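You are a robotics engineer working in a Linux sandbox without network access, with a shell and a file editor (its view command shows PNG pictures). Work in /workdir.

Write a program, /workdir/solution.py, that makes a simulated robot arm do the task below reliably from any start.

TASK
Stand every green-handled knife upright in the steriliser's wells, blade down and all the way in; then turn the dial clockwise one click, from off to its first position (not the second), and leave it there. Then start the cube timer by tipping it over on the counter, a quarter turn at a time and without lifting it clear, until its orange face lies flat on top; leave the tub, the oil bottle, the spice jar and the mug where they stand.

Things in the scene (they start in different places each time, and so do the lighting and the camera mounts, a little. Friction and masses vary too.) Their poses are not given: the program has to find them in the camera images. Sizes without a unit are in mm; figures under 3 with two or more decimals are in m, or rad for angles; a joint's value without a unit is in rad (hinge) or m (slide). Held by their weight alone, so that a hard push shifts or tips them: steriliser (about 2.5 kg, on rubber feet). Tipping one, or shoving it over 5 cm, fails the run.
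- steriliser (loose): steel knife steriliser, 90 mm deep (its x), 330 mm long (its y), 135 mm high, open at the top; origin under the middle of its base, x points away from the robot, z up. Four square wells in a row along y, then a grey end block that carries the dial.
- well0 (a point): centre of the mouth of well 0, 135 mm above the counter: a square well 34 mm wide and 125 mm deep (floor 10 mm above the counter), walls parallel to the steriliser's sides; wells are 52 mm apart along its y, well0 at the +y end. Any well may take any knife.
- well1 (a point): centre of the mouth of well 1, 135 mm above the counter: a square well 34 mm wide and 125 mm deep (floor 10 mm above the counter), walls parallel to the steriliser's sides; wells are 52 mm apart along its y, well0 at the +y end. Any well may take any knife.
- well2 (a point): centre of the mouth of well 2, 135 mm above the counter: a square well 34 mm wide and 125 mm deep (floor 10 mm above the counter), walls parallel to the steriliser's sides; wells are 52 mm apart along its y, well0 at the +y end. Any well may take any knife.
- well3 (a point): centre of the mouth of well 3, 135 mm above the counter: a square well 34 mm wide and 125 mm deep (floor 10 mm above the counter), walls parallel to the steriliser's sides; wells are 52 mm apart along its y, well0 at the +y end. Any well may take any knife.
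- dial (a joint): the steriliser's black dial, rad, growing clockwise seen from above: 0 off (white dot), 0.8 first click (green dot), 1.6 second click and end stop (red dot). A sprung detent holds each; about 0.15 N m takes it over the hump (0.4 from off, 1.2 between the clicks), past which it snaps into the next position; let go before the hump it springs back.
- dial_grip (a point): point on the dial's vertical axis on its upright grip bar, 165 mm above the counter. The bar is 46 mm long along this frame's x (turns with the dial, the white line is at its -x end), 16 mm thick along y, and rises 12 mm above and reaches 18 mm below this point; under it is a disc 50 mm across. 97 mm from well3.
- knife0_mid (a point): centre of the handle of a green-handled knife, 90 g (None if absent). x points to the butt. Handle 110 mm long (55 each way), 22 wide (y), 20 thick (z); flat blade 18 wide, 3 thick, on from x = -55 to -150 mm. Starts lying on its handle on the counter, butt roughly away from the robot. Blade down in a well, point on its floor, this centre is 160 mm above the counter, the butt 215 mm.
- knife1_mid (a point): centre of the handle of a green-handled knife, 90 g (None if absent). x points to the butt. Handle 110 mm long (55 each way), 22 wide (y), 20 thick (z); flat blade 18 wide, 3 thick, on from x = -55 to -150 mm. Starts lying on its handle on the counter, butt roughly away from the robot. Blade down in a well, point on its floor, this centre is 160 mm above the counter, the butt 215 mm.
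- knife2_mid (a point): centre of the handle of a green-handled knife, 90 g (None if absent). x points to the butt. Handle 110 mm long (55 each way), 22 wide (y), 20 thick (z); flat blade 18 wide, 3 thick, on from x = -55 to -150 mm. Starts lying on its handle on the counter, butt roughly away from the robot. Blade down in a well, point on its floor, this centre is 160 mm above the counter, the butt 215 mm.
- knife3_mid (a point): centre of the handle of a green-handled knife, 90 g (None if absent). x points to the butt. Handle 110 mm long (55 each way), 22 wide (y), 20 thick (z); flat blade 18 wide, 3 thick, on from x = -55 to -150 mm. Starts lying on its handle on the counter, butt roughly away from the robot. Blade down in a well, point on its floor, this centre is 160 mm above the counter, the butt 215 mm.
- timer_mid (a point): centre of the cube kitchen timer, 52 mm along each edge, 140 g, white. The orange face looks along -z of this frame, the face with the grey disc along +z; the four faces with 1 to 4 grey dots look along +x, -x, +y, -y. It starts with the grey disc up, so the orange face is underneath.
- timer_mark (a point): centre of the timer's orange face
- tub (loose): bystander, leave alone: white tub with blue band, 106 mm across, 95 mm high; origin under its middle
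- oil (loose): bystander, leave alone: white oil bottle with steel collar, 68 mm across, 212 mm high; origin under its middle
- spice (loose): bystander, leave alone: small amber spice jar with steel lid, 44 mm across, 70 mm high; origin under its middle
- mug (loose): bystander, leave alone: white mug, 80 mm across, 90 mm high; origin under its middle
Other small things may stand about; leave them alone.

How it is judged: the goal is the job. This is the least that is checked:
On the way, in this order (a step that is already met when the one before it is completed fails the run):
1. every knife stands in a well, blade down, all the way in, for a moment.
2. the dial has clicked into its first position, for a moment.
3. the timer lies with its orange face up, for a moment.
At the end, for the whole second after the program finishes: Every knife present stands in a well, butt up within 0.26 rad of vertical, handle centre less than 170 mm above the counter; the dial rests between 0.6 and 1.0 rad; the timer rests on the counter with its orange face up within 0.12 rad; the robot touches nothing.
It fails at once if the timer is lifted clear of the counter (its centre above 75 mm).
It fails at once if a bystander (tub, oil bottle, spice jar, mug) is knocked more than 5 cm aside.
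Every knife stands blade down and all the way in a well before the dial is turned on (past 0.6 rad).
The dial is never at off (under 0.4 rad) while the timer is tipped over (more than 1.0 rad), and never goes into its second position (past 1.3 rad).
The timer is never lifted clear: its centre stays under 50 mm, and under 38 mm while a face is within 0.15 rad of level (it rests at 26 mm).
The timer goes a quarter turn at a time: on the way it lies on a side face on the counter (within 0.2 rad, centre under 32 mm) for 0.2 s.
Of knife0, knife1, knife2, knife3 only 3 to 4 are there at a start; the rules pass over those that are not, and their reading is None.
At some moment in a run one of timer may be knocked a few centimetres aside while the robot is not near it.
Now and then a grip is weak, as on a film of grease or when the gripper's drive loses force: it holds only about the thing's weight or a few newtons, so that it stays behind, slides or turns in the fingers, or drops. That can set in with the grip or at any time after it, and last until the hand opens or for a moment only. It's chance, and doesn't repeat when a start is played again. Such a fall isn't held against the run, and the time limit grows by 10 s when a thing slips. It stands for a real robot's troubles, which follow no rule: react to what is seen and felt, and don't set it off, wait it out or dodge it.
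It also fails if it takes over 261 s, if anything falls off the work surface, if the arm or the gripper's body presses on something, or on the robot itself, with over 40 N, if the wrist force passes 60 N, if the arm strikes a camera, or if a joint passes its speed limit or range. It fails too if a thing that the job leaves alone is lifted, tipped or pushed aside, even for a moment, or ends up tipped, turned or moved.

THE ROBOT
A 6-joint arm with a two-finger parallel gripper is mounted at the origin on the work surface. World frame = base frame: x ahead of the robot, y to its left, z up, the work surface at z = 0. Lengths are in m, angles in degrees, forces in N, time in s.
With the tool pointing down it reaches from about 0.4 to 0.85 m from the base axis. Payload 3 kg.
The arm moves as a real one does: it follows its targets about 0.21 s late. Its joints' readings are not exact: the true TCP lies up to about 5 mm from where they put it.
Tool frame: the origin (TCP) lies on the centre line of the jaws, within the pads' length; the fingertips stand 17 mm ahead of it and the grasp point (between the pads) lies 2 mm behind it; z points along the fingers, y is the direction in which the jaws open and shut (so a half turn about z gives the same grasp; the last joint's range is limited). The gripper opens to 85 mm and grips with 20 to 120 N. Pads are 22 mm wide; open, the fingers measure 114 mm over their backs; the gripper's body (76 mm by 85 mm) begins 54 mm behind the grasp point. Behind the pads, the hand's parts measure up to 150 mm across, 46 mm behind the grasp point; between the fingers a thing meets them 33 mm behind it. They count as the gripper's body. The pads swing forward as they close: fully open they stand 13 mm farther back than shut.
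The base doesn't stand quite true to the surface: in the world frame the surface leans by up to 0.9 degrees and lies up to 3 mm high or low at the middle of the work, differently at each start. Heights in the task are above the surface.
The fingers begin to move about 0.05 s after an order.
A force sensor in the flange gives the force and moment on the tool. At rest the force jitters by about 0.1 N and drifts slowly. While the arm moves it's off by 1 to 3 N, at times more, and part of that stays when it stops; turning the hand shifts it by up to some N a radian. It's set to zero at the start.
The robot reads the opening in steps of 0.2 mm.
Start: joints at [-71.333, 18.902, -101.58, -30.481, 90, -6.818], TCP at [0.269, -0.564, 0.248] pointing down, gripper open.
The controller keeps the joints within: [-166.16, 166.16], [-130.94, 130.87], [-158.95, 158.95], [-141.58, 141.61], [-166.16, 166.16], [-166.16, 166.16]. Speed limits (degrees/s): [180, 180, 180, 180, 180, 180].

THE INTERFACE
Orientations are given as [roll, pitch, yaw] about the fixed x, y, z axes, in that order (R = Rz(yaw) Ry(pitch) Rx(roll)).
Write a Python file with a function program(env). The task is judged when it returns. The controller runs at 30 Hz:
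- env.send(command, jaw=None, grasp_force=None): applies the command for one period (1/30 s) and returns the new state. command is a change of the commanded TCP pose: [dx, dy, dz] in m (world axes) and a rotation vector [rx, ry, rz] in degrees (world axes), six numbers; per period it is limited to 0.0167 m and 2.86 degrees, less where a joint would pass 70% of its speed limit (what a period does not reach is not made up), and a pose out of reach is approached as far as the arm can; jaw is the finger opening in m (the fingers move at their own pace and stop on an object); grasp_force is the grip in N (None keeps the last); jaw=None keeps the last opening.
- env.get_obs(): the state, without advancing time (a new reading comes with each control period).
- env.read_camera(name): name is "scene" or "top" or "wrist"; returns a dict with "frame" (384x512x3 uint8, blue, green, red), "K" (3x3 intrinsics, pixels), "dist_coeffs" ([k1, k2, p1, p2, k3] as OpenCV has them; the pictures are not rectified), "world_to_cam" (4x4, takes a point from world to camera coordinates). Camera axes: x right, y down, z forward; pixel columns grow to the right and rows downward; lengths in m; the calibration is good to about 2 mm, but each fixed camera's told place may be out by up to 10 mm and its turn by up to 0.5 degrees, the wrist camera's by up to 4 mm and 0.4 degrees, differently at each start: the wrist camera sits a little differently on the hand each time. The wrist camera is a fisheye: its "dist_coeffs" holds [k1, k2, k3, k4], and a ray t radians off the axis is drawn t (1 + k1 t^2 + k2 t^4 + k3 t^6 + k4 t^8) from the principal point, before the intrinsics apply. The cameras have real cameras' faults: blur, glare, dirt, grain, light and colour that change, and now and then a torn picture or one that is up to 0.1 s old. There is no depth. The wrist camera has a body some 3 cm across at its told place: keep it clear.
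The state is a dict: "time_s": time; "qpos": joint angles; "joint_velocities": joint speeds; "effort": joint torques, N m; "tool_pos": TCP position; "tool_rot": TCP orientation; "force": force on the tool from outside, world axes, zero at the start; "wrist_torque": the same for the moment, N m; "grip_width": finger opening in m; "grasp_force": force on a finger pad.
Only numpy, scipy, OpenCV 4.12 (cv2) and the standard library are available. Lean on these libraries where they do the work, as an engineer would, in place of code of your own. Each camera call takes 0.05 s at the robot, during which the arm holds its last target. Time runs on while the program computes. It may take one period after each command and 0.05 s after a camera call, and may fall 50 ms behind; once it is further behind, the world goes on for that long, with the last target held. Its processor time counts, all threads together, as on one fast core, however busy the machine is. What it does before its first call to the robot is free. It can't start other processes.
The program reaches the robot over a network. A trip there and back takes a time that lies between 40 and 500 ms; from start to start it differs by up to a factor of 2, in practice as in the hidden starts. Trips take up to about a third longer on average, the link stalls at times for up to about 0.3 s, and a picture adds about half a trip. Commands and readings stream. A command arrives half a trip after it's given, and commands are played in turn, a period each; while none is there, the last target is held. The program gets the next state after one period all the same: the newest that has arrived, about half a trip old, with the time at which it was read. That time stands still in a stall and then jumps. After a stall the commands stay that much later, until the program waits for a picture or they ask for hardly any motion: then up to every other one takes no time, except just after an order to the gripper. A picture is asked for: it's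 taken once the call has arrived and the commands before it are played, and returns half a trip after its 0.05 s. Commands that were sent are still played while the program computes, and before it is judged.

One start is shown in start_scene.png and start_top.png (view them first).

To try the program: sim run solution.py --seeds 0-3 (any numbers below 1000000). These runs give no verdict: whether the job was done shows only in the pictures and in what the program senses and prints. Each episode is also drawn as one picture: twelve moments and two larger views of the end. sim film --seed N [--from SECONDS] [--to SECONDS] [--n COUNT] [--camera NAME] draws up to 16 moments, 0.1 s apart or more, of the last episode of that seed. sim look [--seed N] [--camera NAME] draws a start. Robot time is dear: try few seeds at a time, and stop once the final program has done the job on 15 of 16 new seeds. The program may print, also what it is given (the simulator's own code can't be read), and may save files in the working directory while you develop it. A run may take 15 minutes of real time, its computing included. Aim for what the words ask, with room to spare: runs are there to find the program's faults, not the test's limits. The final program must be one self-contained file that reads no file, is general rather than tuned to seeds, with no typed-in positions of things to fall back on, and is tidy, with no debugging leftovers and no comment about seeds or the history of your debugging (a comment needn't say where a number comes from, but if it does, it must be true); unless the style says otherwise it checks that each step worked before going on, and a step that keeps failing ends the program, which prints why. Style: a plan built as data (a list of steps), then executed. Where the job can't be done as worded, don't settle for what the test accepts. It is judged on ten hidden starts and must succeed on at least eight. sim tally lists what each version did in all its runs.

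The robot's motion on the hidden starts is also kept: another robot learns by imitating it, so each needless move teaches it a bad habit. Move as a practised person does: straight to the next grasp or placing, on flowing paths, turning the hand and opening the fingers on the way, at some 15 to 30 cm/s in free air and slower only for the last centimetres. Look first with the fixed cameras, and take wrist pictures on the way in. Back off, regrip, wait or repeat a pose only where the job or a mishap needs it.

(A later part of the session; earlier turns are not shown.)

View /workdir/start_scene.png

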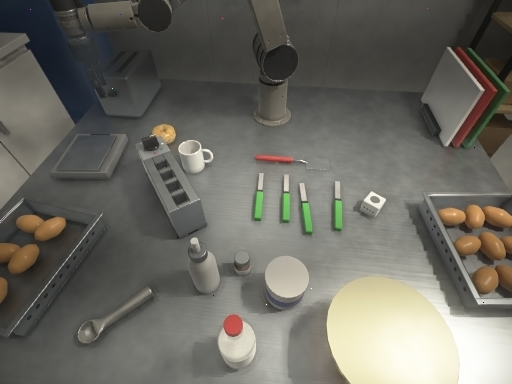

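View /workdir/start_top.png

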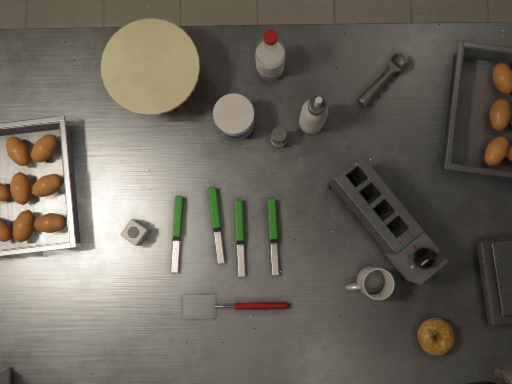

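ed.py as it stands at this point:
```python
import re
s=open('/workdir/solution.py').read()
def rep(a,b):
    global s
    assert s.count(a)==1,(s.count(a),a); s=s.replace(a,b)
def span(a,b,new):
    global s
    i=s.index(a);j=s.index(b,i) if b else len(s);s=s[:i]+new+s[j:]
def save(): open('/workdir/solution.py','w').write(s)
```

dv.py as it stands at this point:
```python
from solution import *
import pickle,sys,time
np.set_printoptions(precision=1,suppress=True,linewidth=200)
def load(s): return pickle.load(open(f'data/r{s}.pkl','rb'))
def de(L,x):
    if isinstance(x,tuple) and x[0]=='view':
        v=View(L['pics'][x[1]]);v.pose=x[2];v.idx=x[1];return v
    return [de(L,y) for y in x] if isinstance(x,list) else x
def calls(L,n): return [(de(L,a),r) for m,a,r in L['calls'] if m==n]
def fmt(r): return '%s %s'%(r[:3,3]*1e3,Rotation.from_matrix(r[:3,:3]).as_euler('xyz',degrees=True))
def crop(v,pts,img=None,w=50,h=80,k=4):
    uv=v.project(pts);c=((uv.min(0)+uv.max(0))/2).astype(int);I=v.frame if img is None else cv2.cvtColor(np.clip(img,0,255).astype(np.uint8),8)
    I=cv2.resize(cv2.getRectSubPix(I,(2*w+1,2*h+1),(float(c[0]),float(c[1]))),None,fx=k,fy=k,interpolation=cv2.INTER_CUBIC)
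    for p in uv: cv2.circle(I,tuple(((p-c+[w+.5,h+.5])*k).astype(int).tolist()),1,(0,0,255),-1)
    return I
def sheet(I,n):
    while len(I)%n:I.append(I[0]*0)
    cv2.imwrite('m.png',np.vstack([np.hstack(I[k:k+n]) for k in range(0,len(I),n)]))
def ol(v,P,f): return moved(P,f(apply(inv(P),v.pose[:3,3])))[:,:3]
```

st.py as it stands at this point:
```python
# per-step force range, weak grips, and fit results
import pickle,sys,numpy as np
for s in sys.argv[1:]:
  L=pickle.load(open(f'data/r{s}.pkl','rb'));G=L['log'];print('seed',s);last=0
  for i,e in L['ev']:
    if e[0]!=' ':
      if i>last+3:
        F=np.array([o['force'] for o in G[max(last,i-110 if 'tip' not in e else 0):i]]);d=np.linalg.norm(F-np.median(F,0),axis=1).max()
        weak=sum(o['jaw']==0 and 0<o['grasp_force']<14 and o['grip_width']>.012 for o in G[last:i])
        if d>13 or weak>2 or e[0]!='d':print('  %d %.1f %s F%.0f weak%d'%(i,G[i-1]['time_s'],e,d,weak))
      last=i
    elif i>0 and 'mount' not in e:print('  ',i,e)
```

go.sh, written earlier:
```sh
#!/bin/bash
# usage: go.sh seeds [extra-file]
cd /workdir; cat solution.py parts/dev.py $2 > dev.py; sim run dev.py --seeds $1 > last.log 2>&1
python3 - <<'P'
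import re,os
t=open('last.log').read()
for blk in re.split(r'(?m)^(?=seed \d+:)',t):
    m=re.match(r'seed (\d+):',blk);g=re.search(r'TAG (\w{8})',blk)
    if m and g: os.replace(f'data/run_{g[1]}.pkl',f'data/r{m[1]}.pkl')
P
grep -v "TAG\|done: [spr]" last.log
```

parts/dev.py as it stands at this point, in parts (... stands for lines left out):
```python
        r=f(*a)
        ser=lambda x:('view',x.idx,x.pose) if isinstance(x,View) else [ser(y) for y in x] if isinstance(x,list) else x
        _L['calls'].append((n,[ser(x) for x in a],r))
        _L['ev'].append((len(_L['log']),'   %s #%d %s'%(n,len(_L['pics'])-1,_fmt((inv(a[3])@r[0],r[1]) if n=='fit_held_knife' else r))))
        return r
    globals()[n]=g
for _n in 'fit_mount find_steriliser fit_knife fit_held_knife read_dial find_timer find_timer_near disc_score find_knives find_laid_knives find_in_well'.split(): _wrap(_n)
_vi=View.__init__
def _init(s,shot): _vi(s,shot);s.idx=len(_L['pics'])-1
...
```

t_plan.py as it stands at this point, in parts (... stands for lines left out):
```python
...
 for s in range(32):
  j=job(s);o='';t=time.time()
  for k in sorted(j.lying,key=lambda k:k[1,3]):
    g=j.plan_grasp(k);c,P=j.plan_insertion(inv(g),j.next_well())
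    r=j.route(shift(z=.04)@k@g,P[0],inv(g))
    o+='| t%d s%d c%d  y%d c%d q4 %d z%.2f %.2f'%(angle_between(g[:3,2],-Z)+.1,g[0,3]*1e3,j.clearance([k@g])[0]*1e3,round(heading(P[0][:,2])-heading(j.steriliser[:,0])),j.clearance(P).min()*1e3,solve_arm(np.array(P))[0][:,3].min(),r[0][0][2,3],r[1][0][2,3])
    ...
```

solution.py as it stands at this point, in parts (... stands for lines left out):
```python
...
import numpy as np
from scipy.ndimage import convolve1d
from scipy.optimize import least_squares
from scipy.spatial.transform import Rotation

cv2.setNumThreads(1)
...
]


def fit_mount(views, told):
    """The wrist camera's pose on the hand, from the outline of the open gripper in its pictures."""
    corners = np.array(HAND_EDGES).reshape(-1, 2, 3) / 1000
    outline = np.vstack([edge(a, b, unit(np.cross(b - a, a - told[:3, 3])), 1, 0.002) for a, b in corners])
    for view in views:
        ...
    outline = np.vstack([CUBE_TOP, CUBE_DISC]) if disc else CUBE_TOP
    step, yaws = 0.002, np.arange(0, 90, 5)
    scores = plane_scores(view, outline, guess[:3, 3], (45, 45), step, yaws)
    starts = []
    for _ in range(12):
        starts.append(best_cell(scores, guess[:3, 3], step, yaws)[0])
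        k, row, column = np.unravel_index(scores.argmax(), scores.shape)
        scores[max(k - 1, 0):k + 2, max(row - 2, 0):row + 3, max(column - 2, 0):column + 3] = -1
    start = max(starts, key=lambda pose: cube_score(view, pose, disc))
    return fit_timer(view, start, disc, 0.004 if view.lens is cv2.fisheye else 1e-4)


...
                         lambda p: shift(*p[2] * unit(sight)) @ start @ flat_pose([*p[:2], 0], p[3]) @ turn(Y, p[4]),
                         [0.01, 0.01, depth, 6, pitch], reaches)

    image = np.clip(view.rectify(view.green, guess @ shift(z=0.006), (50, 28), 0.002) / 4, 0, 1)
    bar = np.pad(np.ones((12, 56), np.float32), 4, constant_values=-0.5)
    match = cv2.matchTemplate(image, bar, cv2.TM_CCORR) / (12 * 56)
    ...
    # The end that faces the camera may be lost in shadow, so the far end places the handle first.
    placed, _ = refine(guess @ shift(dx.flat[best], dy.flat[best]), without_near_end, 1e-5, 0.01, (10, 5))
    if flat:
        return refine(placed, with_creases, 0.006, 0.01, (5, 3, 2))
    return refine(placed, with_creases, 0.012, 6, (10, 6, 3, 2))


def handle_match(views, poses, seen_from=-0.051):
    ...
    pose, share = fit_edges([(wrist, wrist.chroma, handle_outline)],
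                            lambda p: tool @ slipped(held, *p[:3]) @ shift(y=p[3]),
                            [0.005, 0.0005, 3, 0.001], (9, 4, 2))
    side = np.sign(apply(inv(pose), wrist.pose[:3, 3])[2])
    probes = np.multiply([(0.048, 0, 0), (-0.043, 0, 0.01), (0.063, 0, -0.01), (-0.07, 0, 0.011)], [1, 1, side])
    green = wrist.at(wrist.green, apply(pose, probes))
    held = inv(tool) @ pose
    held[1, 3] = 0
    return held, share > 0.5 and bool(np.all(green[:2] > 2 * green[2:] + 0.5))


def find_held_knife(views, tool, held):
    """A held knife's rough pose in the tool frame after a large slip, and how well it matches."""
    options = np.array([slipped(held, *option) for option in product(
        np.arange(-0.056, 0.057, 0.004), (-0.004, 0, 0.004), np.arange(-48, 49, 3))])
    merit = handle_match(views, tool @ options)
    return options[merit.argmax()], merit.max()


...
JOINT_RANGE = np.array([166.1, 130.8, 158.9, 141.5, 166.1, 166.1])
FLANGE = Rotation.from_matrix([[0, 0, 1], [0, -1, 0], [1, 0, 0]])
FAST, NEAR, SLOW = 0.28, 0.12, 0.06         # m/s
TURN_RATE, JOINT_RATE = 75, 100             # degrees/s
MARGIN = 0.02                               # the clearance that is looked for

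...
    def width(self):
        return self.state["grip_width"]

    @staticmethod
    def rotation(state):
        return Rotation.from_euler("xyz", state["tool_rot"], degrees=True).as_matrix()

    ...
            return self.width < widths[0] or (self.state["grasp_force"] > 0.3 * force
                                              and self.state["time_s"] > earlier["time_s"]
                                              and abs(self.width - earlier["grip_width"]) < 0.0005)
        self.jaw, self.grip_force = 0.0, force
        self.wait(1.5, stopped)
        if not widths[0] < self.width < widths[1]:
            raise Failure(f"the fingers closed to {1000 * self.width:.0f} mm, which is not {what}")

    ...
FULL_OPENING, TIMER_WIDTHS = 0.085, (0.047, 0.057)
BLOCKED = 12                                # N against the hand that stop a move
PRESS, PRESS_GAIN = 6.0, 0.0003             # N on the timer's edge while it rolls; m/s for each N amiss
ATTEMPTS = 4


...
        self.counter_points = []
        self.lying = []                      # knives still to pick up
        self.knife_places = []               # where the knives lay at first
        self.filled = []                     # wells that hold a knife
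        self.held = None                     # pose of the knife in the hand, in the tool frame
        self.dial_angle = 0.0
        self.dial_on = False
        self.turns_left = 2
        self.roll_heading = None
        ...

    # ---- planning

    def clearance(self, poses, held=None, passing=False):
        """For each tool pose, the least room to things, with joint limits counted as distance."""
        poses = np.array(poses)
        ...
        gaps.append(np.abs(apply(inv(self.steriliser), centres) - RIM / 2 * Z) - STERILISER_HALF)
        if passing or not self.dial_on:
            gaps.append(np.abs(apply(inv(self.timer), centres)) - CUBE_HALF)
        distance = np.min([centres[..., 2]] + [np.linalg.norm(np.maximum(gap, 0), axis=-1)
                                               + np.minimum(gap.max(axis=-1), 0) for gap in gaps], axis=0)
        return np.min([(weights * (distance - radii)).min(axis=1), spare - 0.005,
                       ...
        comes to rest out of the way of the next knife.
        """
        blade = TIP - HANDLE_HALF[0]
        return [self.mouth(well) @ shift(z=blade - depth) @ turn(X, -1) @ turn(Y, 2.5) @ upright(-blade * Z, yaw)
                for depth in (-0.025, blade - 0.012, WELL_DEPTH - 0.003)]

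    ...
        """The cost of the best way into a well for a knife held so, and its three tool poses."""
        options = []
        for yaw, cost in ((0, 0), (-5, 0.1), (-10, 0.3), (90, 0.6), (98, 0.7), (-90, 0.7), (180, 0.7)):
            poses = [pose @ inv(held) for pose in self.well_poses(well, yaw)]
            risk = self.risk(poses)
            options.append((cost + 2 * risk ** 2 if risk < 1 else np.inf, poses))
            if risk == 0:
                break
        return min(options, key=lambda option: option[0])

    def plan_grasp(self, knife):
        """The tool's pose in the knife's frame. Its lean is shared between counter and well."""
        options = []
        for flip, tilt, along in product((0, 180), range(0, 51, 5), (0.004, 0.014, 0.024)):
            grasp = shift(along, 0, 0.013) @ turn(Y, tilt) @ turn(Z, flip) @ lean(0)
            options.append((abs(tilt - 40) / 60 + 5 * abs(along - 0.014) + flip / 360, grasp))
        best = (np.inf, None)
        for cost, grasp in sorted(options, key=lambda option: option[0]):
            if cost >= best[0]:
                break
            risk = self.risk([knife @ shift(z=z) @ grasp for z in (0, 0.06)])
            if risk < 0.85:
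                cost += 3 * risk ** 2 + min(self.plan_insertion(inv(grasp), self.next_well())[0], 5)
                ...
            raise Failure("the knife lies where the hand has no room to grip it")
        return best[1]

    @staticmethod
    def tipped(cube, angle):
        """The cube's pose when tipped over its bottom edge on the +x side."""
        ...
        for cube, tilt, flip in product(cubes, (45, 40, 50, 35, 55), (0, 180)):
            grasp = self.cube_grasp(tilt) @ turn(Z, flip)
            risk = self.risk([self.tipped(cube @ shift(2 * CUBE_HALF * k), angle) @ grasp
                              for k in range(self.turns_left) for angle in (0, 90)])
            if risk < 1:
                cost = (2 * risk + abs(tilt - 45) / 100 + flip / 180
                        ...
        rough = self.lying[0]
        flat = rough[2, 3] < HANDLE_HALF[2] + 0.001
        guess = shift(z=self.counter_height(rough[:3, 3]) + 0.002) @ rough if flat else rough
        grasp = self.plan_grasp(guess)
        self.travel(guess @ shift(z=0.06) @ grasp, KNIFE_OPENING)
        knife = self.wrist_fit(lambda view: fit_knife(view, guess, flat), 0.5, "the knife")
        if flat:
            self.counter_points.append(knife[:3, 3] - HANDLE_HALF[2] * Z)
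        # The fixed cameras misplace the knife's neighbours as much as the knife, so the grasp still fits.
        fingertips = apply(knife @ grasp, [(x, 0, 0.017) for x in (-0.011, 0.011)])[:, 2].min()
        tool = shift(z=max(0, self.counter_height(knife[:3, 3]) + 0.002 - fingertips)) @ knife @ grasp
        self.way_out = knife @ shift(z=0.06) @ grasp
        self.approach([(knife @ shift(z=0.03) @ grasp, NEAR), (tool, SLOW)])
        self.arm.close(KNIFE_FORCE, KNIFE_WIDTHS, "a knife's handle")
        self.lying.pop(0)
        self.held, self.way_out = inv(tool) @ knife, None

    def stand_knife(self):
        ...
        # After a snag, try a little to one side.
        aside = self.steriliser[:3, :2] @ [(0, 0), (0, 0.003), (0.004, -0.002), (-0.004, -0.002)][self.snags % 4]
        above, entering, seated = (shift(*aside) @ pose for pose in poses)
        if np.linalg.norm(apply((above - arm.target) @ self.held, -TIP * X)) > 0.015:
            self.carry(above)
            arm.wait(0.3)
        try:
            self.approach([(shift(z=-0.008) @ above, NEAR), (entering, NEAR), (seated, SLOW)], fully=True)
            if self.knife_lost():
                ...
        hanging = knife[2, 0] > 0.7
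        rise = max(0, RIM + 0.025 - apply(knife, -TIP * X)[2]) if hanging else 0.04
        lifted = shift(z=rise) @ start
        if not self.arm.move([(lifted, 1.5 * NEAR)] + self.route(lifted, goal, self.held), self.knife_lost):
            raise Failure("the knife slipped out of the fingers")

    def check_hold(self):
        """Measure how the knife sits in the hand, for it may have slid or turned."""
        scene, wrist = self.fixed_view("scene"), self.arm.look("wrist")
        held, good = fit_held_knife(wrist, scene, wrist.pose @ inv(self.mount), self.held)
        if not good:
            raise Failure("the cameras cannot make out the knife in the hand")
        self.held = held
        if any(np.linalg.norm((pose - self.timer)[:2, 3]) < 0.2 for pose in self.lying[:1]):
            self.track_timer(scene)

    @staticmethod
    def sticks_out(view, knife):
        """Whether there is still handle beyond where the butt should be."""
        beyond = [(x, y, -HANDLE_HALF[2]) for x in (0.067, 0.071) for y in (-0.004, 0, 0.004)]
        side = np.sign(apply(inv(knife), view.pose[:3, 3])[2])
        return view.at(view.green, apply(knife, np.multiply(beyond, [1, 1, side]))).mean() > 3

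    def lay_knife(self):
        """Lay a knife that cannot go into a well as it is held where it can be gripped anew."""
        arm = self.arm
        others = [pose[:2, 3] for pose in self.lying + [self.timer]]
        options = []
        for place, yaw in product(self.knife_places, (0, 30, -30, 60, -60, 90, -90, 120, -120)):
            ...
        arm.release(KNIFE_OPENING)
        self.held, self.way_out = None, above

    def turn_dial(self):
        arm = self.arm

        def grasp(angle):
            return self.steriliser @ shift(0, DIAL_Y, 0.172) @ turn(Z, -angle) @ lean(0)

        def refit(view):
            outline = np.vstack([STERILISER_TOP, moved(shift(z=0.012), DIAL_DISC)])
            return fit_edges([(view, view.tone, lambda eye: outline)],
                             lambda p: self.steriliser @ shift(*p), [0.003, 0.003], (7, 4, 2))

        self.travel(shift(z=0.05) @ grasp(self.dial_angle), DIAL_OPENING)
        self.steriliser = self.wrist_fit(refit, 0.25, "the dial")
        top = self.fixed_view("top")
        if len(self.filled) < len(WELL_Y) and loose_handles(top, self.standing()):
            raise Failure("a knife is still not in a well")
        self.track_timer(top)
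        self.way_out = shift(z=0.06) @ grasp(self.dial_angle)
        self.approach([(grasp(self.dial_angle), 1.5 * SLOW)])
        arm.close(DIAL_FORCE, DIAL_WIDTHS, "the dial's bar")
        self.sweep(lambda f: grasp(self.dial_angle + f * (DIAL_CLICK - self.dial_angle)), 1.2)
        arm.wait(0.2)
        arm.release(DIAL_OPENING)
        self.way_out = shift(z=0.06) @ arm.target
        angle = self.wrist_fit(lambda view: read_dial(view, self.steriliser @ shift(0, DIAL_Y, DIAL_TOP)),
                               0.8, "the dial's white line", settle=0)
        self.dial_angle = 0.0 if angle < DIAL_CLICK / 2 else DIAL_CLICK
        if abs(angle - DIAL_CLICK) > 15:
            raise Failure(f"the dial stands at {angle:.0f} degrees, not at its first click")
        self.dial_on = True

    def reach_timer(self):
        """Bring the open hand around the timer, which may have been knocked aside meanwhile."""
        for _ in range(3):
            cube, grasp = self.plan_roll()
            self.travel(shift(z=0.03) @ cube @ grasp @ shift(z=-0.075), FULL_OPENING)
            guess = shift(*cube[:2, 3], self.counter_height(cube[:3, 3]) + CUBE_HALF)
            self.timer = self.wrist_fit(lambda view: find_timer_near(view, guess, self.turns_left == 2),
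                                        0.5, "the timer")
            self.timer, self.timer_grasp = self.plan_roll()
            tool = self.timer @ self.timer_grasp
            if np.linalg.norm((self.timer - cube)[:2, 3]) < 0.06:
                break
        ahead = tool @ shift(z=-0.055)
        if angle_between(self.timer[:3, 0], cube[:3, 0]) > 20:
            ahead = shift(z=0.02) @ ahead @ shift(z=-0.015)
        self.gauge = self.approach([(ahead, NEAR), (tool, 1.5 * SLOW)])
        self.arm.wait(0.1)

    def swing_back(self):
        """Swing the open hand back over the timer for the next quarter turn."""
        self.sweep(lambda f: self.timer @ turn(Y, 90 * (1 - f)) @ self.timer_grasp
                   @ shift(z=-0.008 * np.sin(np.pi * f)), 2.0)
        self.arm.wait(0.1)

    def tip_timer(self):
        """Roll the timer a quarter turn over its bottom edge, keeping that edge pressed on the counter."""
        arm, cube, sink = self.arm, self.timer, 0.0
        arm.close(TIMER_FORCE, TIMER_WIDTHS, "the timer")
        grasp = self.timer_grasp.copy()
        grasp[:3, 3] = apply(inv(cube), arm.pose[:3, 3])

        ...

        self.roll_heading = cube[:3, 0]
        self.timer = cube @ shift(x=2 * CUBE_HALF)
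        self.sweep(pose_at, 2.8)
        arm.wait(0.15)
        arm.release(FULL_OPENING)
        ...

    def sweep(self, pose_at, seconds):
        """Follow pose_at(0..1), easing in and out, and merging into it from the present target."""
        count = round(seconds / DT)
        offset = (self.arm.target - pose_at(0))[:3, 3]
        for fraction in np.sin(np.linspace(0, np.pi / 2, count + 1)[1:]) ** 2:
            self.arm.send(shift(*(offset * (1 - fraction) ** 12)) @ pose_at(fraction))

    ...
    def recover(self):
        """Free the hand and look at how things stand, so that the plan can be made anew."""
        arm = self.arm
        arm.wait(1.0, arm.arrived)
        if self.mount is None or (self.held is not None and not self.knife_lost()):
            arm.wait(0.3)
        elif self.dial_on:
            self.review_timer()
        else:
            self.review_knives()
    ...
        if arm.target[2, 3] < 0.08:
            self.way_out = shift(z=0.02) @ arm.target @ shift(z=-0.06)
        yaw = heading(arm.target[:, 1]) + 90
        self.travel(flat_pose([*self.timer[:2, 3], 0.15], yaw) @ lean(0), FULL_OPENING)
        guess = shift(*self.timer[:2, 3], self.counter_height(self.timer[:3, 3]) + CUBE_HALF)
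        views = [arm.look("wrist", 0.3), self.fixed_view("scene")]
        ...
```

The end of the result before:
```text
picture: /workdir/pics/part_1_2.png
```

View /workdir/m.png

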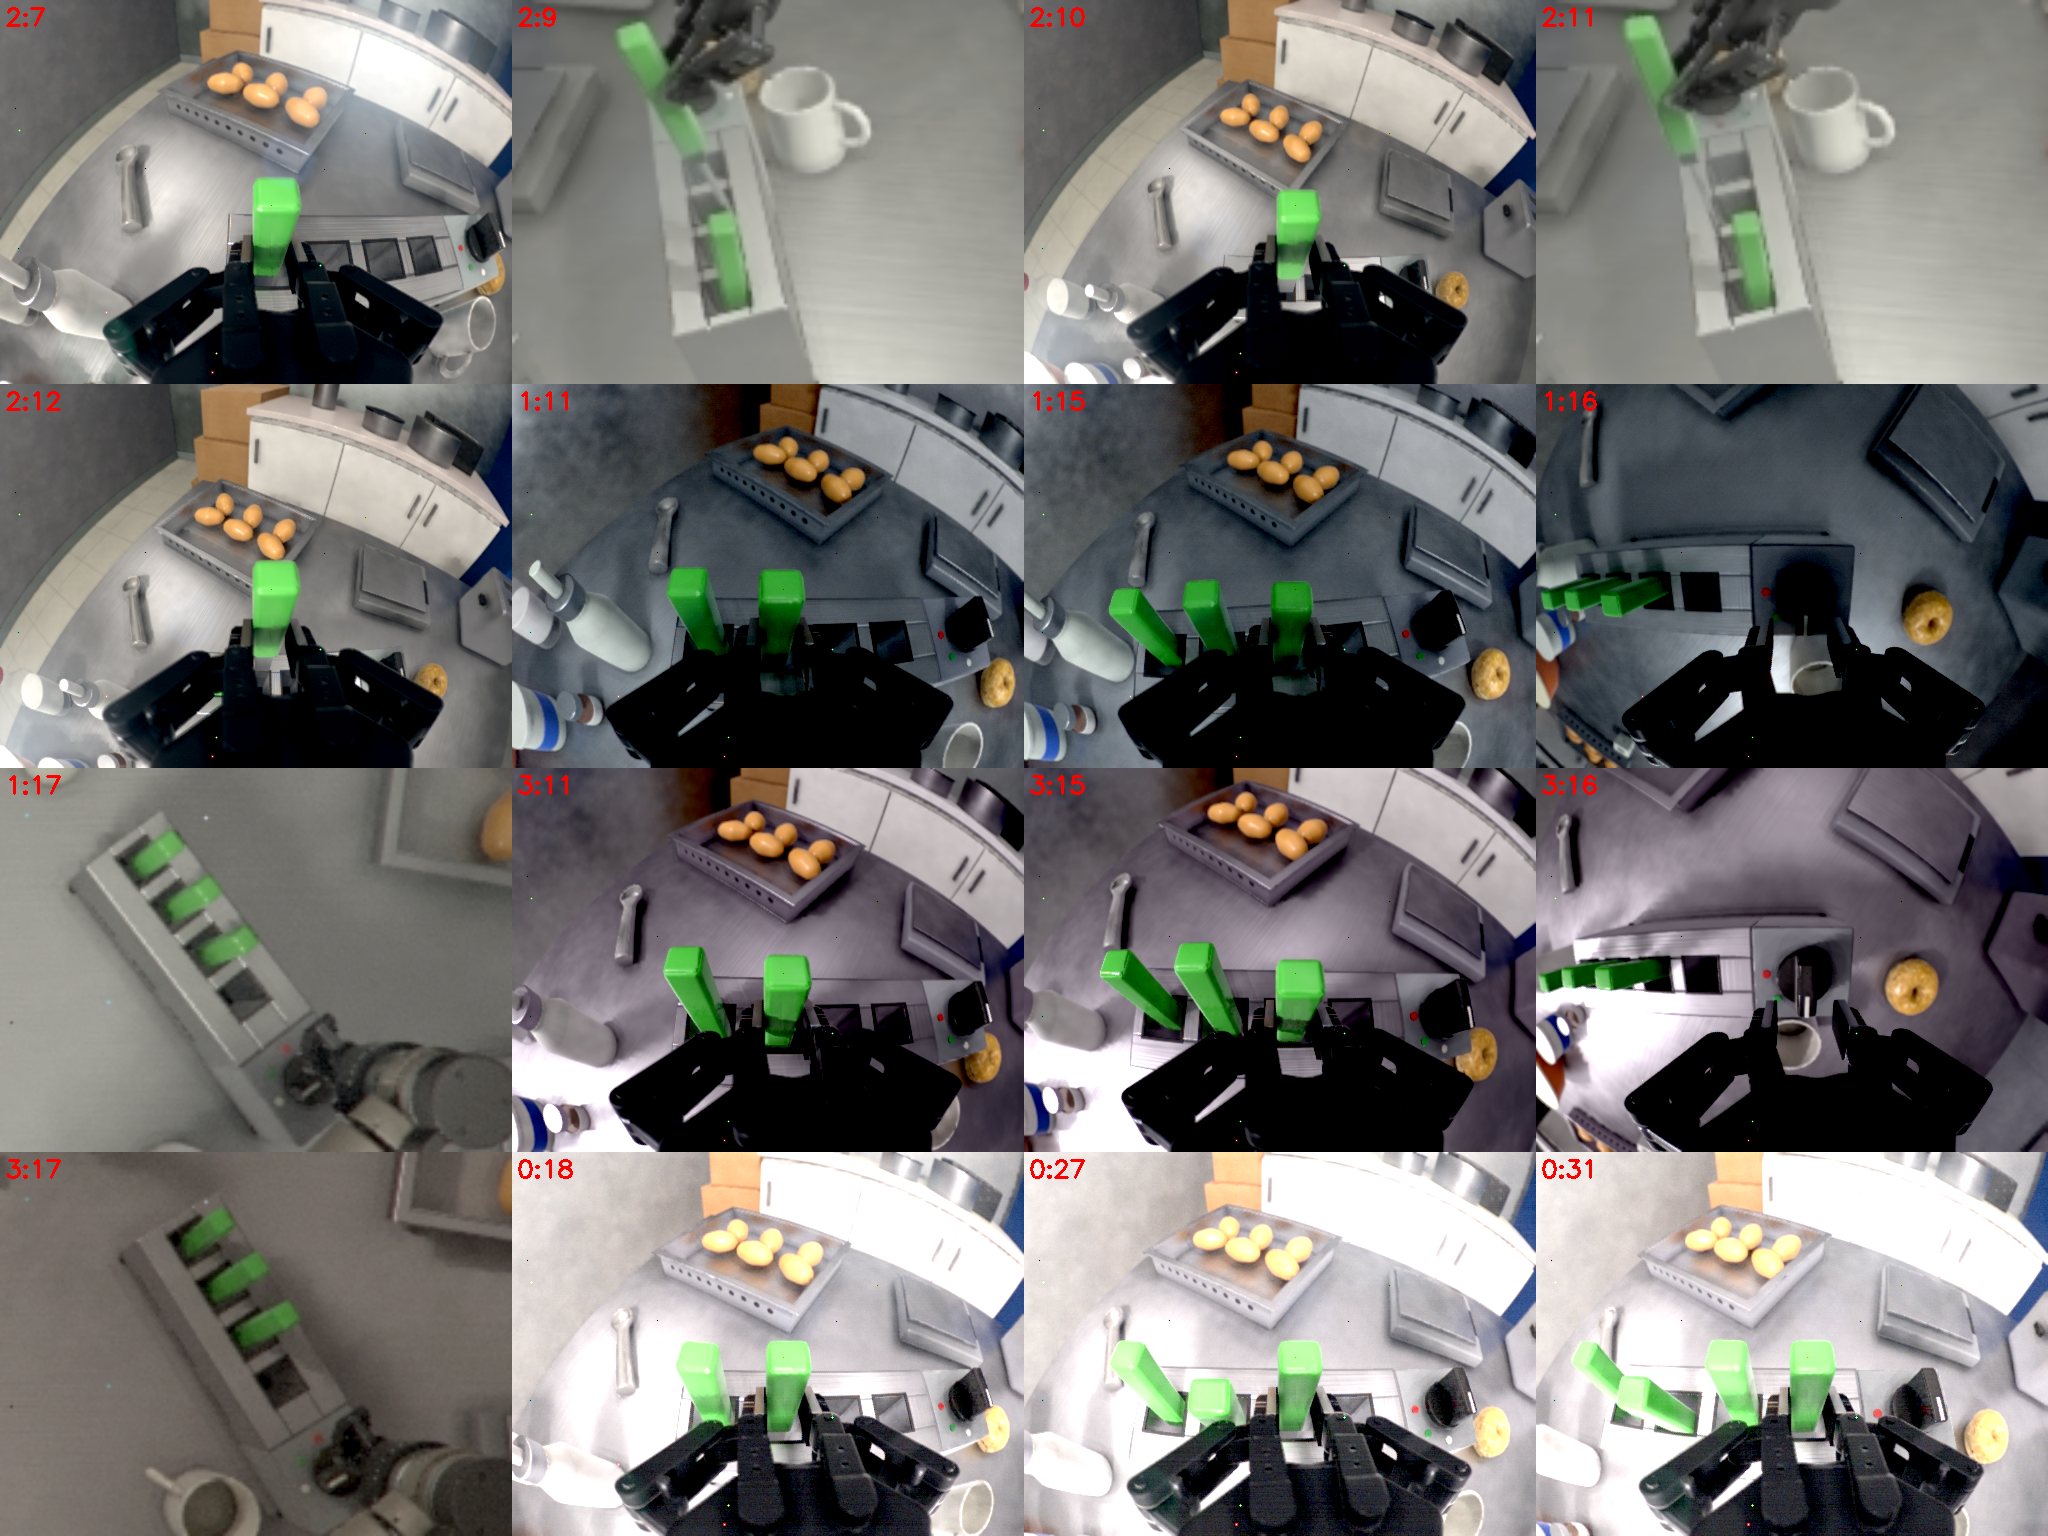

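```bash
cd /workdir; python3 - <<'E'
from ed import *
span("    side = np.sign(apply(inv(pose), wrist","    held = inv(tool) @ pose",'''    side = np.sign(apply(inv(pose), wrist.pose[:3, 3])[2])
    butt, shoulder, past_butt, past_shoulder = (
        wrist.at(wrist.green, apply(pose, [(x, y, side * z) for y in (-0.004, 0, 0.004)])).mean()
        for x, z in ((0.055, -0.002), (-0.040, 0.01), (0.066, -0.01), (-0.075, 0.011)))
''')
rep("""    held[1, 3] = 0
    return held, share > 0.5 and bool(np.all(green[:2] > 2 * green[2:] + 0.5))""","""    held[1, 3] = 0
    return held, share > 0.45 and butt > 2 * past_butt + 0.5 and shoulder > 2 * past_shoulder - 0.5""")
rep("np.arange(-0.056, 0.057, 0.004), (-0.004, 0, 0.004),","np.arange(-0.056, 0.057, 0.004), (-0.003, 0, 0.003),")
rep("    merit = handle_match(views, tool @ options)\n","    merit = handle_match(views, tool @ options) - 20 * np.abs(slips[:, 1])\n")
span("    options = np.array([slipped","    merit = handle_match(views, tool","""    slips = np.array(list(product(np.arange(-0.056, 0.057, 0.004), (-0.004, 0, 0.004), np.arange(-48, 49, 3))))
    options = np.array([slipped(held, *slip) for slip in slips])
""")
rep("""    starts = []
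""","""    if view.lens is cv2.fisheye:
        rows = np.indices(view.tone.shape, np.float32)[0]
        scores[:, view.rectify(rows, shift(*guess[:3, 3]) @ shift(z=CUBE_HALF), (45, 45), step) > FINGERTIP_ROW] = -1
    starts = []
""")
rep("\n\ndef fit_mount","FINGERTIP_ROW = 230                  # the hand shows below this row of a wrist picture\n\n\ndef fit_mount")
rep("disc, 0.004 if view.lens","disc, 0.001 if view.lens")
span("    image = np.clip(view.rectify(view.green, guess","    if flat:\n        return refine",'''    bar = np.pad(np.ones((12, 56), np.float32), 4, constant_values=-0.5) / (12 * 56)
    yaws = np.arange(-24, 25, 6)
    images = [view.rectify(view.green, guess @ flat_pose(0.006 * Z, yaw), (55, 28), 0.002) for yaw in yaws]
    match = np.array([cv2.matchTemplate(np.minimum(image / 4, 1), bar, cv2.TM_CCORR) for image in images])
    dy, dx = 0.002 * (np.indices(match.shape[1:]) - np.array(match.shape[1:])[:, None, None] // 2)
    cell, _ = best_cell(match - 100 * (dx ** 2 + dy ** 2), np.zeros(3), 0.002, yaws)
    start = guess @ turn(Z, heading(cell[:, 0])) @ shift(*cell[:3, 3])
    # The end that faces the camera may be lost in shadow, so the far end places the handle first.
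    placed, _ = refine(start, without_near_end, 1e-5, 0.01, (10, 5))
''')
rep("""        self.jaw, self.grip_force = 0.0, force
        self.wait(1.5, stopped)
""","""        self.grip_force = force
        for self.jaw in np.arange(self.jaw, widths[0], -CLOSING_SPEED * DT)[1:]:
            self.send(self.target)
        self.jaw = 0.0
        self.wait(1.5, stopped)
""".replace("for self.jaw in np.arange(self.jaw, widths[0], -CLOSING_SPEED * DT)[1:]:\n","for opening in np.arange(self.jaw, widths[0], -CLOSING_SPEED * DT)[1:]:\n            self.jaw = float(opening)\n"))
rep("TURN_RATE, JOINT_RATE =","CLOSING_SPEED = 0.07                        # m/s\nTURN_RATE, JOINT_RATE =")
rep("turn(Y, 2.5)","turn(Y, 4)")
rep("""            poses = [pose @ inv(held) for pose in self.well_poses(well, yaw)]
""","""            poses = [pose @ inv(held) for pose in self.well_poses(well, yaw)]
            # Held too near its blade, it is let go a little early, to keep the hand off rim and neighbour.
            lowest = self.mouth(well)[2, 3] + (0.052 if self.filled else 0.030)
            early = max(0, lowest - poses[2][2, 3])
            if early > 0.022:
                options.append((np.inf, poses))
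                continue
            poses[2] = shift(z=min(early, 0.015)) @ poses[2]
""")
rep("range(0, 51, 5), (0.004, 0.014, 0.024))","range(0, 51, 5), (-0.025, 0.005, 0.015, 0.025, 0.04))")
rep("5 * abs(along - 0.014) +","(20 if self.filled else 5) * abs(along - 0.025) +")
rep("""            options.append((abs(tilt - 40) / 60 + (20 if self.filled else 5) * abs(along - 0.025) + flip / 360, grasp))
""","""            off_place = abs(along - 0.025) * (20 if self.filled else 5) + (along > 0.03)
            options.append((abs(tilt - 40) / 60 + off_place + flip / 360, grasp))
""")
rep("def clearance(self, poses, held=None, passing=False):","def clearance(self, poses, held=None, passing=False, handles=()):")
rep("        distance = np.min([centres","        gaps += [np.abs(apply(inv(pose), centres)) - HANDLE_HALF for pose in handles]\n        distance = np.min([centres")
rep("def plan_grasp(self, knife):","def plan_grasp(self, knife, others):")
rep("for z in (0, 0.06)])","for z in (0, 0.06)], handles=others)")
rep("grasp = self.plan_grasp(guess)","grasp = self.plan_grasp(guess, self.lying[1:])")
rep("""        # The fixed cameras misplace the knife's neighbours as much as the knife, so the grasp still fits.
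""","""        # A small difference is the fixed cameras' error, which the knife's neighbours share.
        if np.linalg.norm((knife - guess)[:3, 3]) > 0.025 or angle_between(knife[:3, 0], guess[:3, 0]) > 6:
            grasp = self.plan_grasp(knife, self.lying[1:])
""")
rep("        self.lying.pop(0)\n","        self.taken_from = self.lying.pop(0)\n")
rep("        self.filled = []  ","        self.taken_from = None               # where the knife in the hand lay\n        self.filled = []  ")
rep("""        arm.wait(1.0, arm.arrived)
        if self.mount is None or (self.held is not None and not self.knife_lost()):
            arm.wait(0.3)
        elif self.dial_on:
""","""        just_lifted = self.held is not None and np.linalg.norm((arm.pose - self.taken_from)[:3, 3]) < 0.085
        arm.wait(1.0, arm.arrived)
        if self.mount is None or (self.held is not None and not self.knife_lost()):
            arm.wait(0.3)
        elif just_lifted:
            self.lying.append(self.taken_from)
            self.held, arm.jaw = None, KNIFE_OPENING
        elif self.dial_on:
""")
span("    def check_hold","    @staticmethod\n    def sticks_out",'''    def check_hold(self):
        """Measure how the knife sits in the hand, for it may have slid or turned."""
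        if any(np.linalg.norm((pose - self.timer)[:2, 3]) < 0.2 for pose in self.lying[:1]):
            self.track_timer(self.fixed_view("scene"))
        wrist = self.arm.look("wrist")
        held, good = fit_held_knife(wrist, wrist.pose @ inv(self.mount), self.held)
        if good and angle_between(held[:3, 0], self.held[:3, 0]) < 1.8:
            # Not worth turning the hand for: its joints stick when they reverse by so little.
            self.held = shift(*apply(held - self.held, -HANDLE_HALF[0] * X)) @ self.held
            return
        views = [self.arm.look("wrist", 0.2), self.fixed_view("scene")]
        if self.knife_lost():
            raise Failure("the knife slipped out of the fingers")
        tool = views[0].pose @ inv(self.mount)
        rough, merit = find_held_knife(views, tool, self.held)
        held, good = fit_held_knife(views[0], tool, rough)
        if not good and merit < 0.45:
            raise Failure("the cameras cannot make out the knife in the hand")
        self.held = held if good else rough

''')
rep("""        if np.linalg.norm(apply((above - arm.target) @ self.held, -TIP * X)) > 0.015:
            self.carry(above)
            arm.wait(0.3)
""","""        if np.linalg.norm((above - arm.target)[:3, 3]) > 0.008 or angle_between(above[:3, 2], arm.target[:3, 2]) > 0.5:
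            self.carry(above)
            arm.wait(0.9)
""")
rep("""        if not self.arm.move([(lifted, 1.5 * NEAR)] + self.route(lifted, goal, self.held), self.knife_lost):""","""        if not self.arm.move([(lifted, 1.5 * NEAR)] + self.route(lifted, goal, self.held), self.knife_lost):""")
span("    def turn_dial","    def reach_timer",'''    def turn_dial(self):
        arm = self.arm

        def grasp(angle):
            return self.steriliser @ shift(0, DIAL_Y, 0.172) @ turn(Z, -angle) @ lean(0)

        def reading(view):
            return read_dial(view, self.steriliser @ shift(0, DIAL_Y, DIAL_TOP))

        self.travel(shift(z=0.05) @ grasp(0), DIAL_OPENING)
        top, wrist = self.fixed_view("top"), arm.look("wrist", 0.1)
        if len(self.filled) < len(WELL_Y) and loose_handles(top, self.standing()):
            raise Failure("a knife is still not in a well")
        self.track_timer(top)
        outline = np.vstack([STERILISER_TOP, moved(shift(z=0.012), DIAL_DISC)])
        steriliser, share = fit_edges([(wrist, wrist.tone, lambda eye: outline)],
                                      lambda p: self.steriliser @ shift(*p), [0.003, 0.003], (7, 4, 2))
        if share > 0.3:
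            self.steriliser = steriliser
        angle = max(map(reading, (top, wrist)), key=lambda seen: seen[1])[0] if self.dial_touched else 0
        if angle < DIAL_CLICK / 2:
            self.way_out = shift(z=0.05) @ grasp(0)
            self.approach([(grasp(0), 1.5 * SLOW)])
            arm.close(DIAL_FORCE, DIAL_WIDTHS, "the dial's bar")
            self.dial_touched = True
            self.sweep(lambda fraction: grasp(fraction * (DIAL_CLICK + 2)), 1.1)
            arm.wait(0.2)
            arm.release(DIAL_OPENING)
            self.way_out = shift(z=0.05) @ arm.target
            angle = self.wrist_fit(reading, 0.8, "the dial's white line", settle=0)
        if abs(angle - DIAL_CLICK) > 15:
            raise Failure(f"the dial stands at {angle:.0f} degrees, not at its first click")
        self.dial_on = True

''')
rep("        self.dial_angle = 0.0\n        self.dial_on = False","        self.dial_touched = self.dial_on = False")
rep("for angle in (0, 90)])","for angle in (-RUN_UP, 90)])")
rep("ATTEMPTS = 4","RUN_UP = 5                                  # degrees rolled before gripping, so that no joint reverses after\nATTEMPTS = 4")
rep("            tool = self.timer @ self.timer_grasp\n","")
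rep("        ahead = tool @ shift(z=-0.055)","        tool = self.tipped(self.timer, -RUN_UP) @ self.timer_grasp\n        ahead = tool @ shift(z=-0.055)")
rep("shift(z=0.03) @ cube @ grasp @","shift(z=0.03) @ self.tipped(cube, -RUN_UP) @ grasp @")
rep("1.5 * SLOW)])\n        self.arm.wait(0.1)","1.5 * SLOW)])")
span("        self.sweep(lambda f: self.timer @","    def tip_timer",'''        self.sweep(lambda f: self.tipped(self.timer, -RUN_UP * f) @ turn(Y, 90 * (1 - f)) @ self.timer_grasp
                   @ shift(z=-0.008 * np.sin(np.pi * f)), 2.0)

''')
rep("""        arm.close(TIMER_FORCE, TIMER_WIDTHS, "the timer")
""","""        arm.jaw = 0.072
        self.sweep(lambda fraction: self.tipped(cube, RUN_UP * (fraction - 1)) @ self.timer_grasp, 0.4)
        arm.close(TIMER_FORCE, TIMER_WIDTHS, "the timer")
""")
rep("self.sweep(pose_at, 2.8)","self.sweep(pose_at, 3.4)")
rep("""        count = round(seconds / DT)
        offset""","""        speeds = tukey(round(seconds / DT) + 2, 0.5)[1:-1]
        offset""")
rep("np.sin(np.linspace(0, np.pi / 2, count + 1)[1:]) ** 2","np.cumsum(speeds) / speeds.sum()")
rep("from scipy.spatial","from scipy.signal.windows import tukey\nfrom scipy.spatial")
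rep("flat_pose([*self.timer[:2, 3], 0.15], yaw) @ lean(0)","flat_pose([*self.timer[:2, 3], 0.15], yaw) @ shift(x=-0.07) @ lean(0)")
save()
d=open('parts/dev.py').read()
d=d.replace("inv(a[3])@r[0],r[1]) if n=='fit_held_knife'","inv(a[2])@r[0],r[1]) if 'held' in n").replace("find_in_well'","find_in_well find_held_knife'")
open('parts/dev.py','w').write(d)
d=open('t_plan.py').read().replace("plan_grasp(k)","plan_grasp(k,[x for x in j.lying if x[1,3]>k[1,3]])");open('t_plan.py','w').write(d)
E
python3 -c "
from dv import *
L=load(0)
for a,r in calls(L,'find_timer_near'):
  k,sh=find_timer_near(*a);print(a[0].idx,fmt(k),sh)
for s in range(4): print([fit_held_knife(a[0],a[2],a[3])[1] for a,r in calls(load(s),'fit_held_knife')])
"; python3 t_plan.py | cut -c1-190 | sed 's/z0.1. 0.3.//g'; time ./go.sh 2-5; python3 st.py 2 3 4 5
```

```text
7 [486.4 364.8  26. ] [ 0.   0.  -4.2] 0.9071428571428571
22 [502.8 313.7  26. ] [ 0.  0. 84.] 0.9396551724137931
25 [490.3 320.6  26. ] [ 0.   0.  79.6] 0.7928571428571428
33 [502.8 313.8  26. ] [ 0.   0.  83.6] 0.9655172413793104
35 [502.1 311.5  32.9] [ 0.   0.  82.6] 0.603448275862069
36 [502.1 311.5  32.9] [ 0.   0.  82.9] 0.5862068965517241
37 [502.1 311.6  32.9] [ 0.   0.  82.8] 0.6120689655172413
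[np.True_, np.True_, np.True_, np.True_, np.True_]
[np.True_, np.True_, np.True_]
[np.True_, np.True_, np.True_]
[np.True_, np.True_, np.True_]
0 | t25 s25 c18  y-1 c20 q4 -119 | t40 s15 c19  y-1 c55 q4 -108 | t40 s25 c27  y-1 c47 q4 -116 | t40 s25 c38  y-1 c30 q4 -125  T -96 45 0.10
1 | t40 s15 c24  y-1 c46 q4 -117 | t40 s25 c25  y-1 c33 q4 -123 | t40 s25 c38  y-1 c19 q4 -130  T -79 45 0.08
2 | t40 s5 c17  y-1 c57 q4 -106 | t40 s25 c38  y-1 c55 q4 -112 | t40 s25 c38  y-1 c38 q4 -121 | t40 s25 c38  y-1 c21 q4 -129  T -20 40 0.10
3 | t40 s25 c21  y-1 c50 q4 -115 | t40 s25 c38  y-1 c35 q4 -122 | t40 s25 c38  y-1 c20 q4 -130  T -85 45 0.07
4 | t30 s15 c19  y-1 c32 q4 -113 | t40 s25 c38  y-1 c63 q4 -107 | t40 s25 c38  y-1 c49 q4 -115  T -13 35 0.08
5 | t40 s25 c35  y-1 c71 q4 -102 | t40 s25 c38  y-1 c55 q4 -111 | t40 s25 c38  y-1 c42 q4 -119  T -38 45 0.07
6 | t40 s25 c19  y-1 c61 q4 -107 | t40 s25 c38  y-1 c50 q4 -115 | t40 s25 c38  y-1 c35 q4 -122  T -47 45 0.07
7 | t40 s25 c24  y-1 c70 q4 -103 | t35 s15 c18  y-1 c33 q4 -119 | t40 s25 c38  y-1 c40 q4 -120  T -30 45 0.08
8 | t25 s25 c17  y-6 c20 q4 -130 | t40 s25 c32  y-1 c35 q4 -122 | t40 s25 c38  y-1 c20 q4 -130 | t45 s25 c38  y-1 c24 q4 -128  T -36 45 0.13
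9 | t40 s15 c18  y-1 c45 q4 -109 | t40 s25 c38  y-1 c43 q4 -115 | t40 s25 c38  y-1 c36 q4 -122 | t40 s25 c38  y-1 c23 q4 -128  T -71 45 0.10
10 | t40 s25 c38  y-1 c51 q4 -100 | t40 s25 c38  y-1 c60 q4 -108 | t40 s25 c38  y-1 c48 q4 -116  T -52 45 0.07
11 | t40 s25 c33  y-1 c64 q4 -107 | t30 s5 c14  y-11 c27 q4 -118 | t40 s15 c15  y-1 c30 q4 -125 z0.13 0.29| t45 s25 c38  y-1 c30 q4 -125  T -73 45 0.18
12 | t40 s25 c17  y-1 c68 q4 -106 | t35 s25 c19  y-1 c36 q4 -122 | t40 s25 c38  y-1 c33 q4 -123 | t45 s25 c38  y-1 c32 q4 -124  T -50 45 0.10
13 | t40 s15 c24  y-1 c61 q4 -100 | t40 s25 c38  y-1 c57 q4 -108 | t40 s25 c38  y-1 c48 q4 -116  T -54 45 0.07
14 | t35 s5 c20  y-1 c28 q4 -115 | t40 s25 c20  y-1 c47 q4 -113 | t40 s25 c38  y-1 c39 q4 -120  T -96 45 0.08
15 | t35 s5 c21  y-1 c32 q4 -108 | t40 s25 c22  y-1 c60 q4 -108 | t40 s25 c38  y-1 c47 q4 -116 | t40 s25 c38  y-1 c29 q4 -125  T -60 45 0.10
16 | t25 s25 c18  y-6 c15 q4 -122 | t40 s25 c38  y-1 c49 q4 -115 | t40 s25 c38  y-1 c33 q4 -123 | t40 s25 c38  y-1 c18 q4 -131  T -23 40 0.13
17 | t40 s15 c25  y-1 c51 q4 -107 | t40 s25 c38  y-1 c50 q4 -113 | t40 s25 c38  y-1 c37 q4 -121  T -102 45 0.07
18 | t30 s15 c17  y-1 c42 q4 -117 | t40 s25 c20  y-1 c58 q4 -111 | t40 s25 c38  y-1 c40 q4 -120  T -70 45 0.08
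19 | t40 s25 c20  y-1 c75 q4 -101 | t40 s25 c38  y-1 c61 q4 -109 | t40 s25 c38  y-1 c43 q4 -118  T -104 45 0.08
20 | t40 s5 c20  y-1 c40 q4 -114 | t40 s15 c21  y-1 c40 q4 -120 | t40 s25 c38  y-1 c26 q4 -127 | t45 s25 c38  y-1 c29 q4 -125  T -72 45 0.11
21 | t40 s5 c18  y-1 c60 q4 -100 | t35 s25 c19  y-1 c46 q4 -113 | t40 s25 c27  y-1 c51 q4 -114 | t40 s25 c38  y-1 c34 q4 -123  T -53 45 0.11
22 | t40 s25 c30  y-1 c52 q4 -113 | t40 s25 c38  y-1 c38 q4 -121 | t40 s25 c38  y-1 c24 q4 -128 | t45 s25 c38  y-1 c28 q4 -126  T -78 45 0.10
23 | t40 s5 c25  y-1 c60 q4 -103 | t40 s25 c38  y-1 c62 q4 -109 | t40 s25 c38  y-1 c45 q4 -117  T -46 45 0.07
24 | t35 s5 c23  y-1 c29 q4 -121 | t35 s15 c19  y-1 c25 q4 -127 | t40 s5 c19  y-1 c22 q4 -129 | t45 s25 c38  y-1 c26 q4 -127  T -60 45 0.13
25 | t40 s25 c25  y-1 c56 q4 -112 | t40 s25 c38  y-1 c40 q4 -120 | t40 s25 c38  y-1 c25 q4 -127 | t45 s25 c38  y-1 c28 q4 -126  T -65 45 0.09
26 | t25 s25 c17  y-11 c18 q4 -124 | t35 s15 c18  y-1 c15 q4 -129 | t40 s15 c19  y-1 c22 q4 -129 | t45 s25 c38  y-1 c26 q4 -127  T -94 45 0.19
27 | t40 s25 c38  y-1 c62 q4 -103 | t40 s25 c38  y-1 c57 q4 -111 | t40 s25 c38  y-1 c42 q4 -119  T -40 45 0.07
28 | t40 s25 c18  y-1 c79 q4 -98 | t35 s25 c18  y-1 c42 q4 -114 | t40 s25 c38  y-1 c49 q4 -115  T -75 45 0.07
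29 | t40 s25 c17  y-1 c57 q4 -110 | t40 s25 c36  y-1 c43 q4 -118 | t40 s15 c22  y-1 c26 q4 -127 z0.16 0.29| t45 s25 c38  y-1 c28 q4 -126  T -96 45 0.10
30 | t40 s25 c19  y-1 c51 q4 -114 | t40 s25 c31  y-1 c35 q4 -122 | t40 s25 c38  y-1 c20 q4 -130  T -22 40 0.07
31 | t40 s5 c18  y-1 c43 q4 -105 | t35 s15 c16  y-1 c21 q4 -118 | t40 s25 c38  y-1 c43 q4 -118  T -36 45 0.08
seed 2: ran (73.84 s, 0.85 s of it while the program computed)
  peaks (forces smoothed over 0.04 s; joint_speed as a share of its limit): {'wrist_N': 27.46, 'joint_speed': 0.55}
     17.0 failed: stand knife 2 in a well: the knife slipped out of the fingers
     72.3 the job is done
seed 3: ran (56.58 s, 0.58 s of it while the program computed)
  peaks (forces smoothed over 0.04 s; joint_speed as a share of its limit): {'wrist_N': 21.78, 'joint_speed': 0.56}
     55.1 the job is done
seed 4: ran (58.53 s, 0.58 s of it while the program computed)
  peaks (forces smoothed over 0.04 s; joint_speed as a share of its limit): {'wrist_N': 19.78, 'joint_speed': 0.56}
     57.1 the job is done
seed 5: ran (56.18 s, 0.58 s of it while the program computed)
  peaks (forces smoothed over 0.04 s; joint_speed as a share of its limit): {'wrist_N': 28.39, 'joint_speed': 0.55}
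     54.7 the job is done
4 run
seed 2
   64    find_steriliser #3 [ 515.7 -311.     0.1] [  0.    0.  -65.5] 0.84
   115    fit_knife #4 [553.3   3.1  12.3] [ 0.   0.  -6.5] 0.95
   236    fit_held_knife #5 [ 0.5  0.  -0.1] [ 0.  -0.5  0. ] 1.00
   377    fit_knife #7 [538.1  81.9  13.2] [ 0.   0.  -9.1] 0.99
  451 17.0 failed: stand knife 2 in a well: the knife slipped out of the fingers F9 weak11
   487    fit_knife #8 [537.6  81.   13.7] [ 0.   0.  -9.4] 1.00
   614    fit_held_knife #9 [ 5.9  0.  -2.7] [-0.  -8.3  0. ] 1.00
   620    find_held_knife #11 [ 1.9 -0.  -7. ] [ 0. -9.  0.] 0.72
   620    fit_held_knife #11 [-4.5  0.   0.5] [ 0.  1. -0.] 1.00
   810    fit_knife #13 [546.  162.6  14.3] [ 0.   0.  -7.3] 1.00
   944    find_timer_near #14 [443.5 378.6  26. ] [ 0.   0.  67.4] 1.00
   944    fit_held_knife #15 [ 0.  -0.  -0.3] [ 0.  -0.6 -0. ] 1.00
   1102    fit_knife #17 [571.  243.2  14.5] [-0.  -0.   2.2] 0.99
   1245    fit_held_knife #18 [-0.  -0.  -0.2] [-0.  -0.4 -0. ] 1.00
   1369    find_timer_near #21 [494. 357.  26.] [ 0.   0.  69.7] 1.00
   1464    read_dial #22 42.50 4.20
  1464 53.4 done: turn the dial one click F15 weak1
   1573    find_timer_near #23 [493.8 356.   30. ] [ 0.   0.  69.3] 0.91
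   1763    disc_score #24 0.62
  1763 63.6 done: tip the timer onto its side F24 weak1
  2018 72.3 done: tip the timer orange face up F28 weak1
seed 3
   62    find_steriliser #3 [ 504.1 -312.2   -0.6] [  0.    0.  -58.2] 0.91
   119    fit_knife #4 [555.8  72.3   7.1] [ 0.  -0.  -4.6] 0.91
   244    fit_held_knife #5 [-1.9 -0.   0. ] [-0.  0.  0.] 1.00
   384    fit_knife #7 [541.7 162.3   8. ] [ 0.   0.  -7.2] 0.91
   515    find_timer_near #8 [507.4 359.6  26. ] [0.  0.  8.3] 1.00
   515    fit_held_knife #9 [-1.5 -0.  -0.1] [ 0.  -0.1 -0. ] 1.00
   666    fit_knife #11 [533.1 242.9   7.4] [-0.  -0.   8.3] 0.91
   805    fit_held_knife #12 [-2.2 -0.  -0. ] [-0. -0.  0.] 1.00
   928    find_timer_near #15 [465.1 363.7  26. ] [0.  0.  6.2] 0.98
   1022    read_dial #16 42.50 6.38
   1136    find_timer_near #17 [468.4 365.7  23.3] [0.  0.  6.9] 0.99
   1326    disc_score #18 0.73
  1326 47.0 done: tip the timer onto its side F24 weak1
  1567 55.1 done: tip the timer orange face up F17 weak1
seed 4
   67    find_steriliser #3 [ 559.6 -300.5    5.3] [  0.    0.  -65.2] 0.87
   116    fit_knife #4 [553.7  -2.8  17.3] [-0.   0.  -0.6] 1.00
   236    fit_held_knife #5 [ 3.3 -0.  -0.2] [ 0.  -0.6  0. ] 1.00
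   381    fit_knife #7 [544.9 166.2  15.1] [-0.   0.  -2.7] 1.00
   513    find_timer_near #8 [464.4 376.8  26. ] [ 0.   0.  75.3] 0.99
   513    fit_held_knife #9 [ 2.3 -0.  -0.2] [-0.  -0.1  0. ] 1.00
   666    fit_knife #11 [573.8 249.6  17.2] [0.  0.  2.1] 0.98
   804    fit_held_knife #12 [ 3.6 -0.  -0.5] [-0.  -0.5  0. ] 1.00
   923    find_timer_near #15 [475.8 362.8  26. ] [ 0.   0.  76.9] 1.00
   1017    read_dial #16 45.00 6.44
  1017 36.5 done: turn the dial one click F16 weak1
   1130    find_timer_near #17 [474.  365.8  30.9] [ 0.   0.  74.3] 0.72
   1367    disc_score #18 0.63
  1367 48.5 done: tip the timer onto its side F18 weak1
  1622 57.1 done: tip the timer orange face up F21 weak0
seed 5
   68    find_steriliser #3 [ 549.1 -290.8   -2.8] [  0.    0.  -62.8] 0.86
   116    fit_knife #4 [526.6  -3.3  10.8] [-0.   0.   6.1] 0.88
   237    fit_held_knife #5 [-0.3  0.  -0.3] [ 0.  -0.5 -0. ] 1.00
   378    fit_knife #7 [527.2  89.2  12.6] [-0.   0.  -5.8] 0.83
   503    find_timer_near #8 [482.1 378.4  26. ] [ 0.   0.  55.3] 0.96
   503    fit_held_knife #9 [ 0.  -0.  -0.3] [ 0.  -0.4 -0. ] 1.00
   653    fit_knife #11 [544.  239.7  13.9] [-0.   0.  -9.5] 0.82
   789    fit_held_knife #12 [-0.4  0.  -0.2] [-0.  -0.3  0. ] 1.00
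   909    find_timer_near #15 [556.3 358.2  26. ] [ 0.   0.  59.1] 0.96
   1003    read_dial #16 47.50 5.78
  1003 36.4 done: turn the dial one click F19 weak2
   1110    find_timer_near #17 [555.5 363.6  29.7] [ 0.  0. 51.] 1.00
   1299    disc_score #18 0.45
  1299 46.5 done: tip the timer onto its side F20 weak0
  1540 54.7 done: tip the timer orange face up F27 weak1

real	1m48.781s
user	0m0.051s
sys	0m0.018s
```

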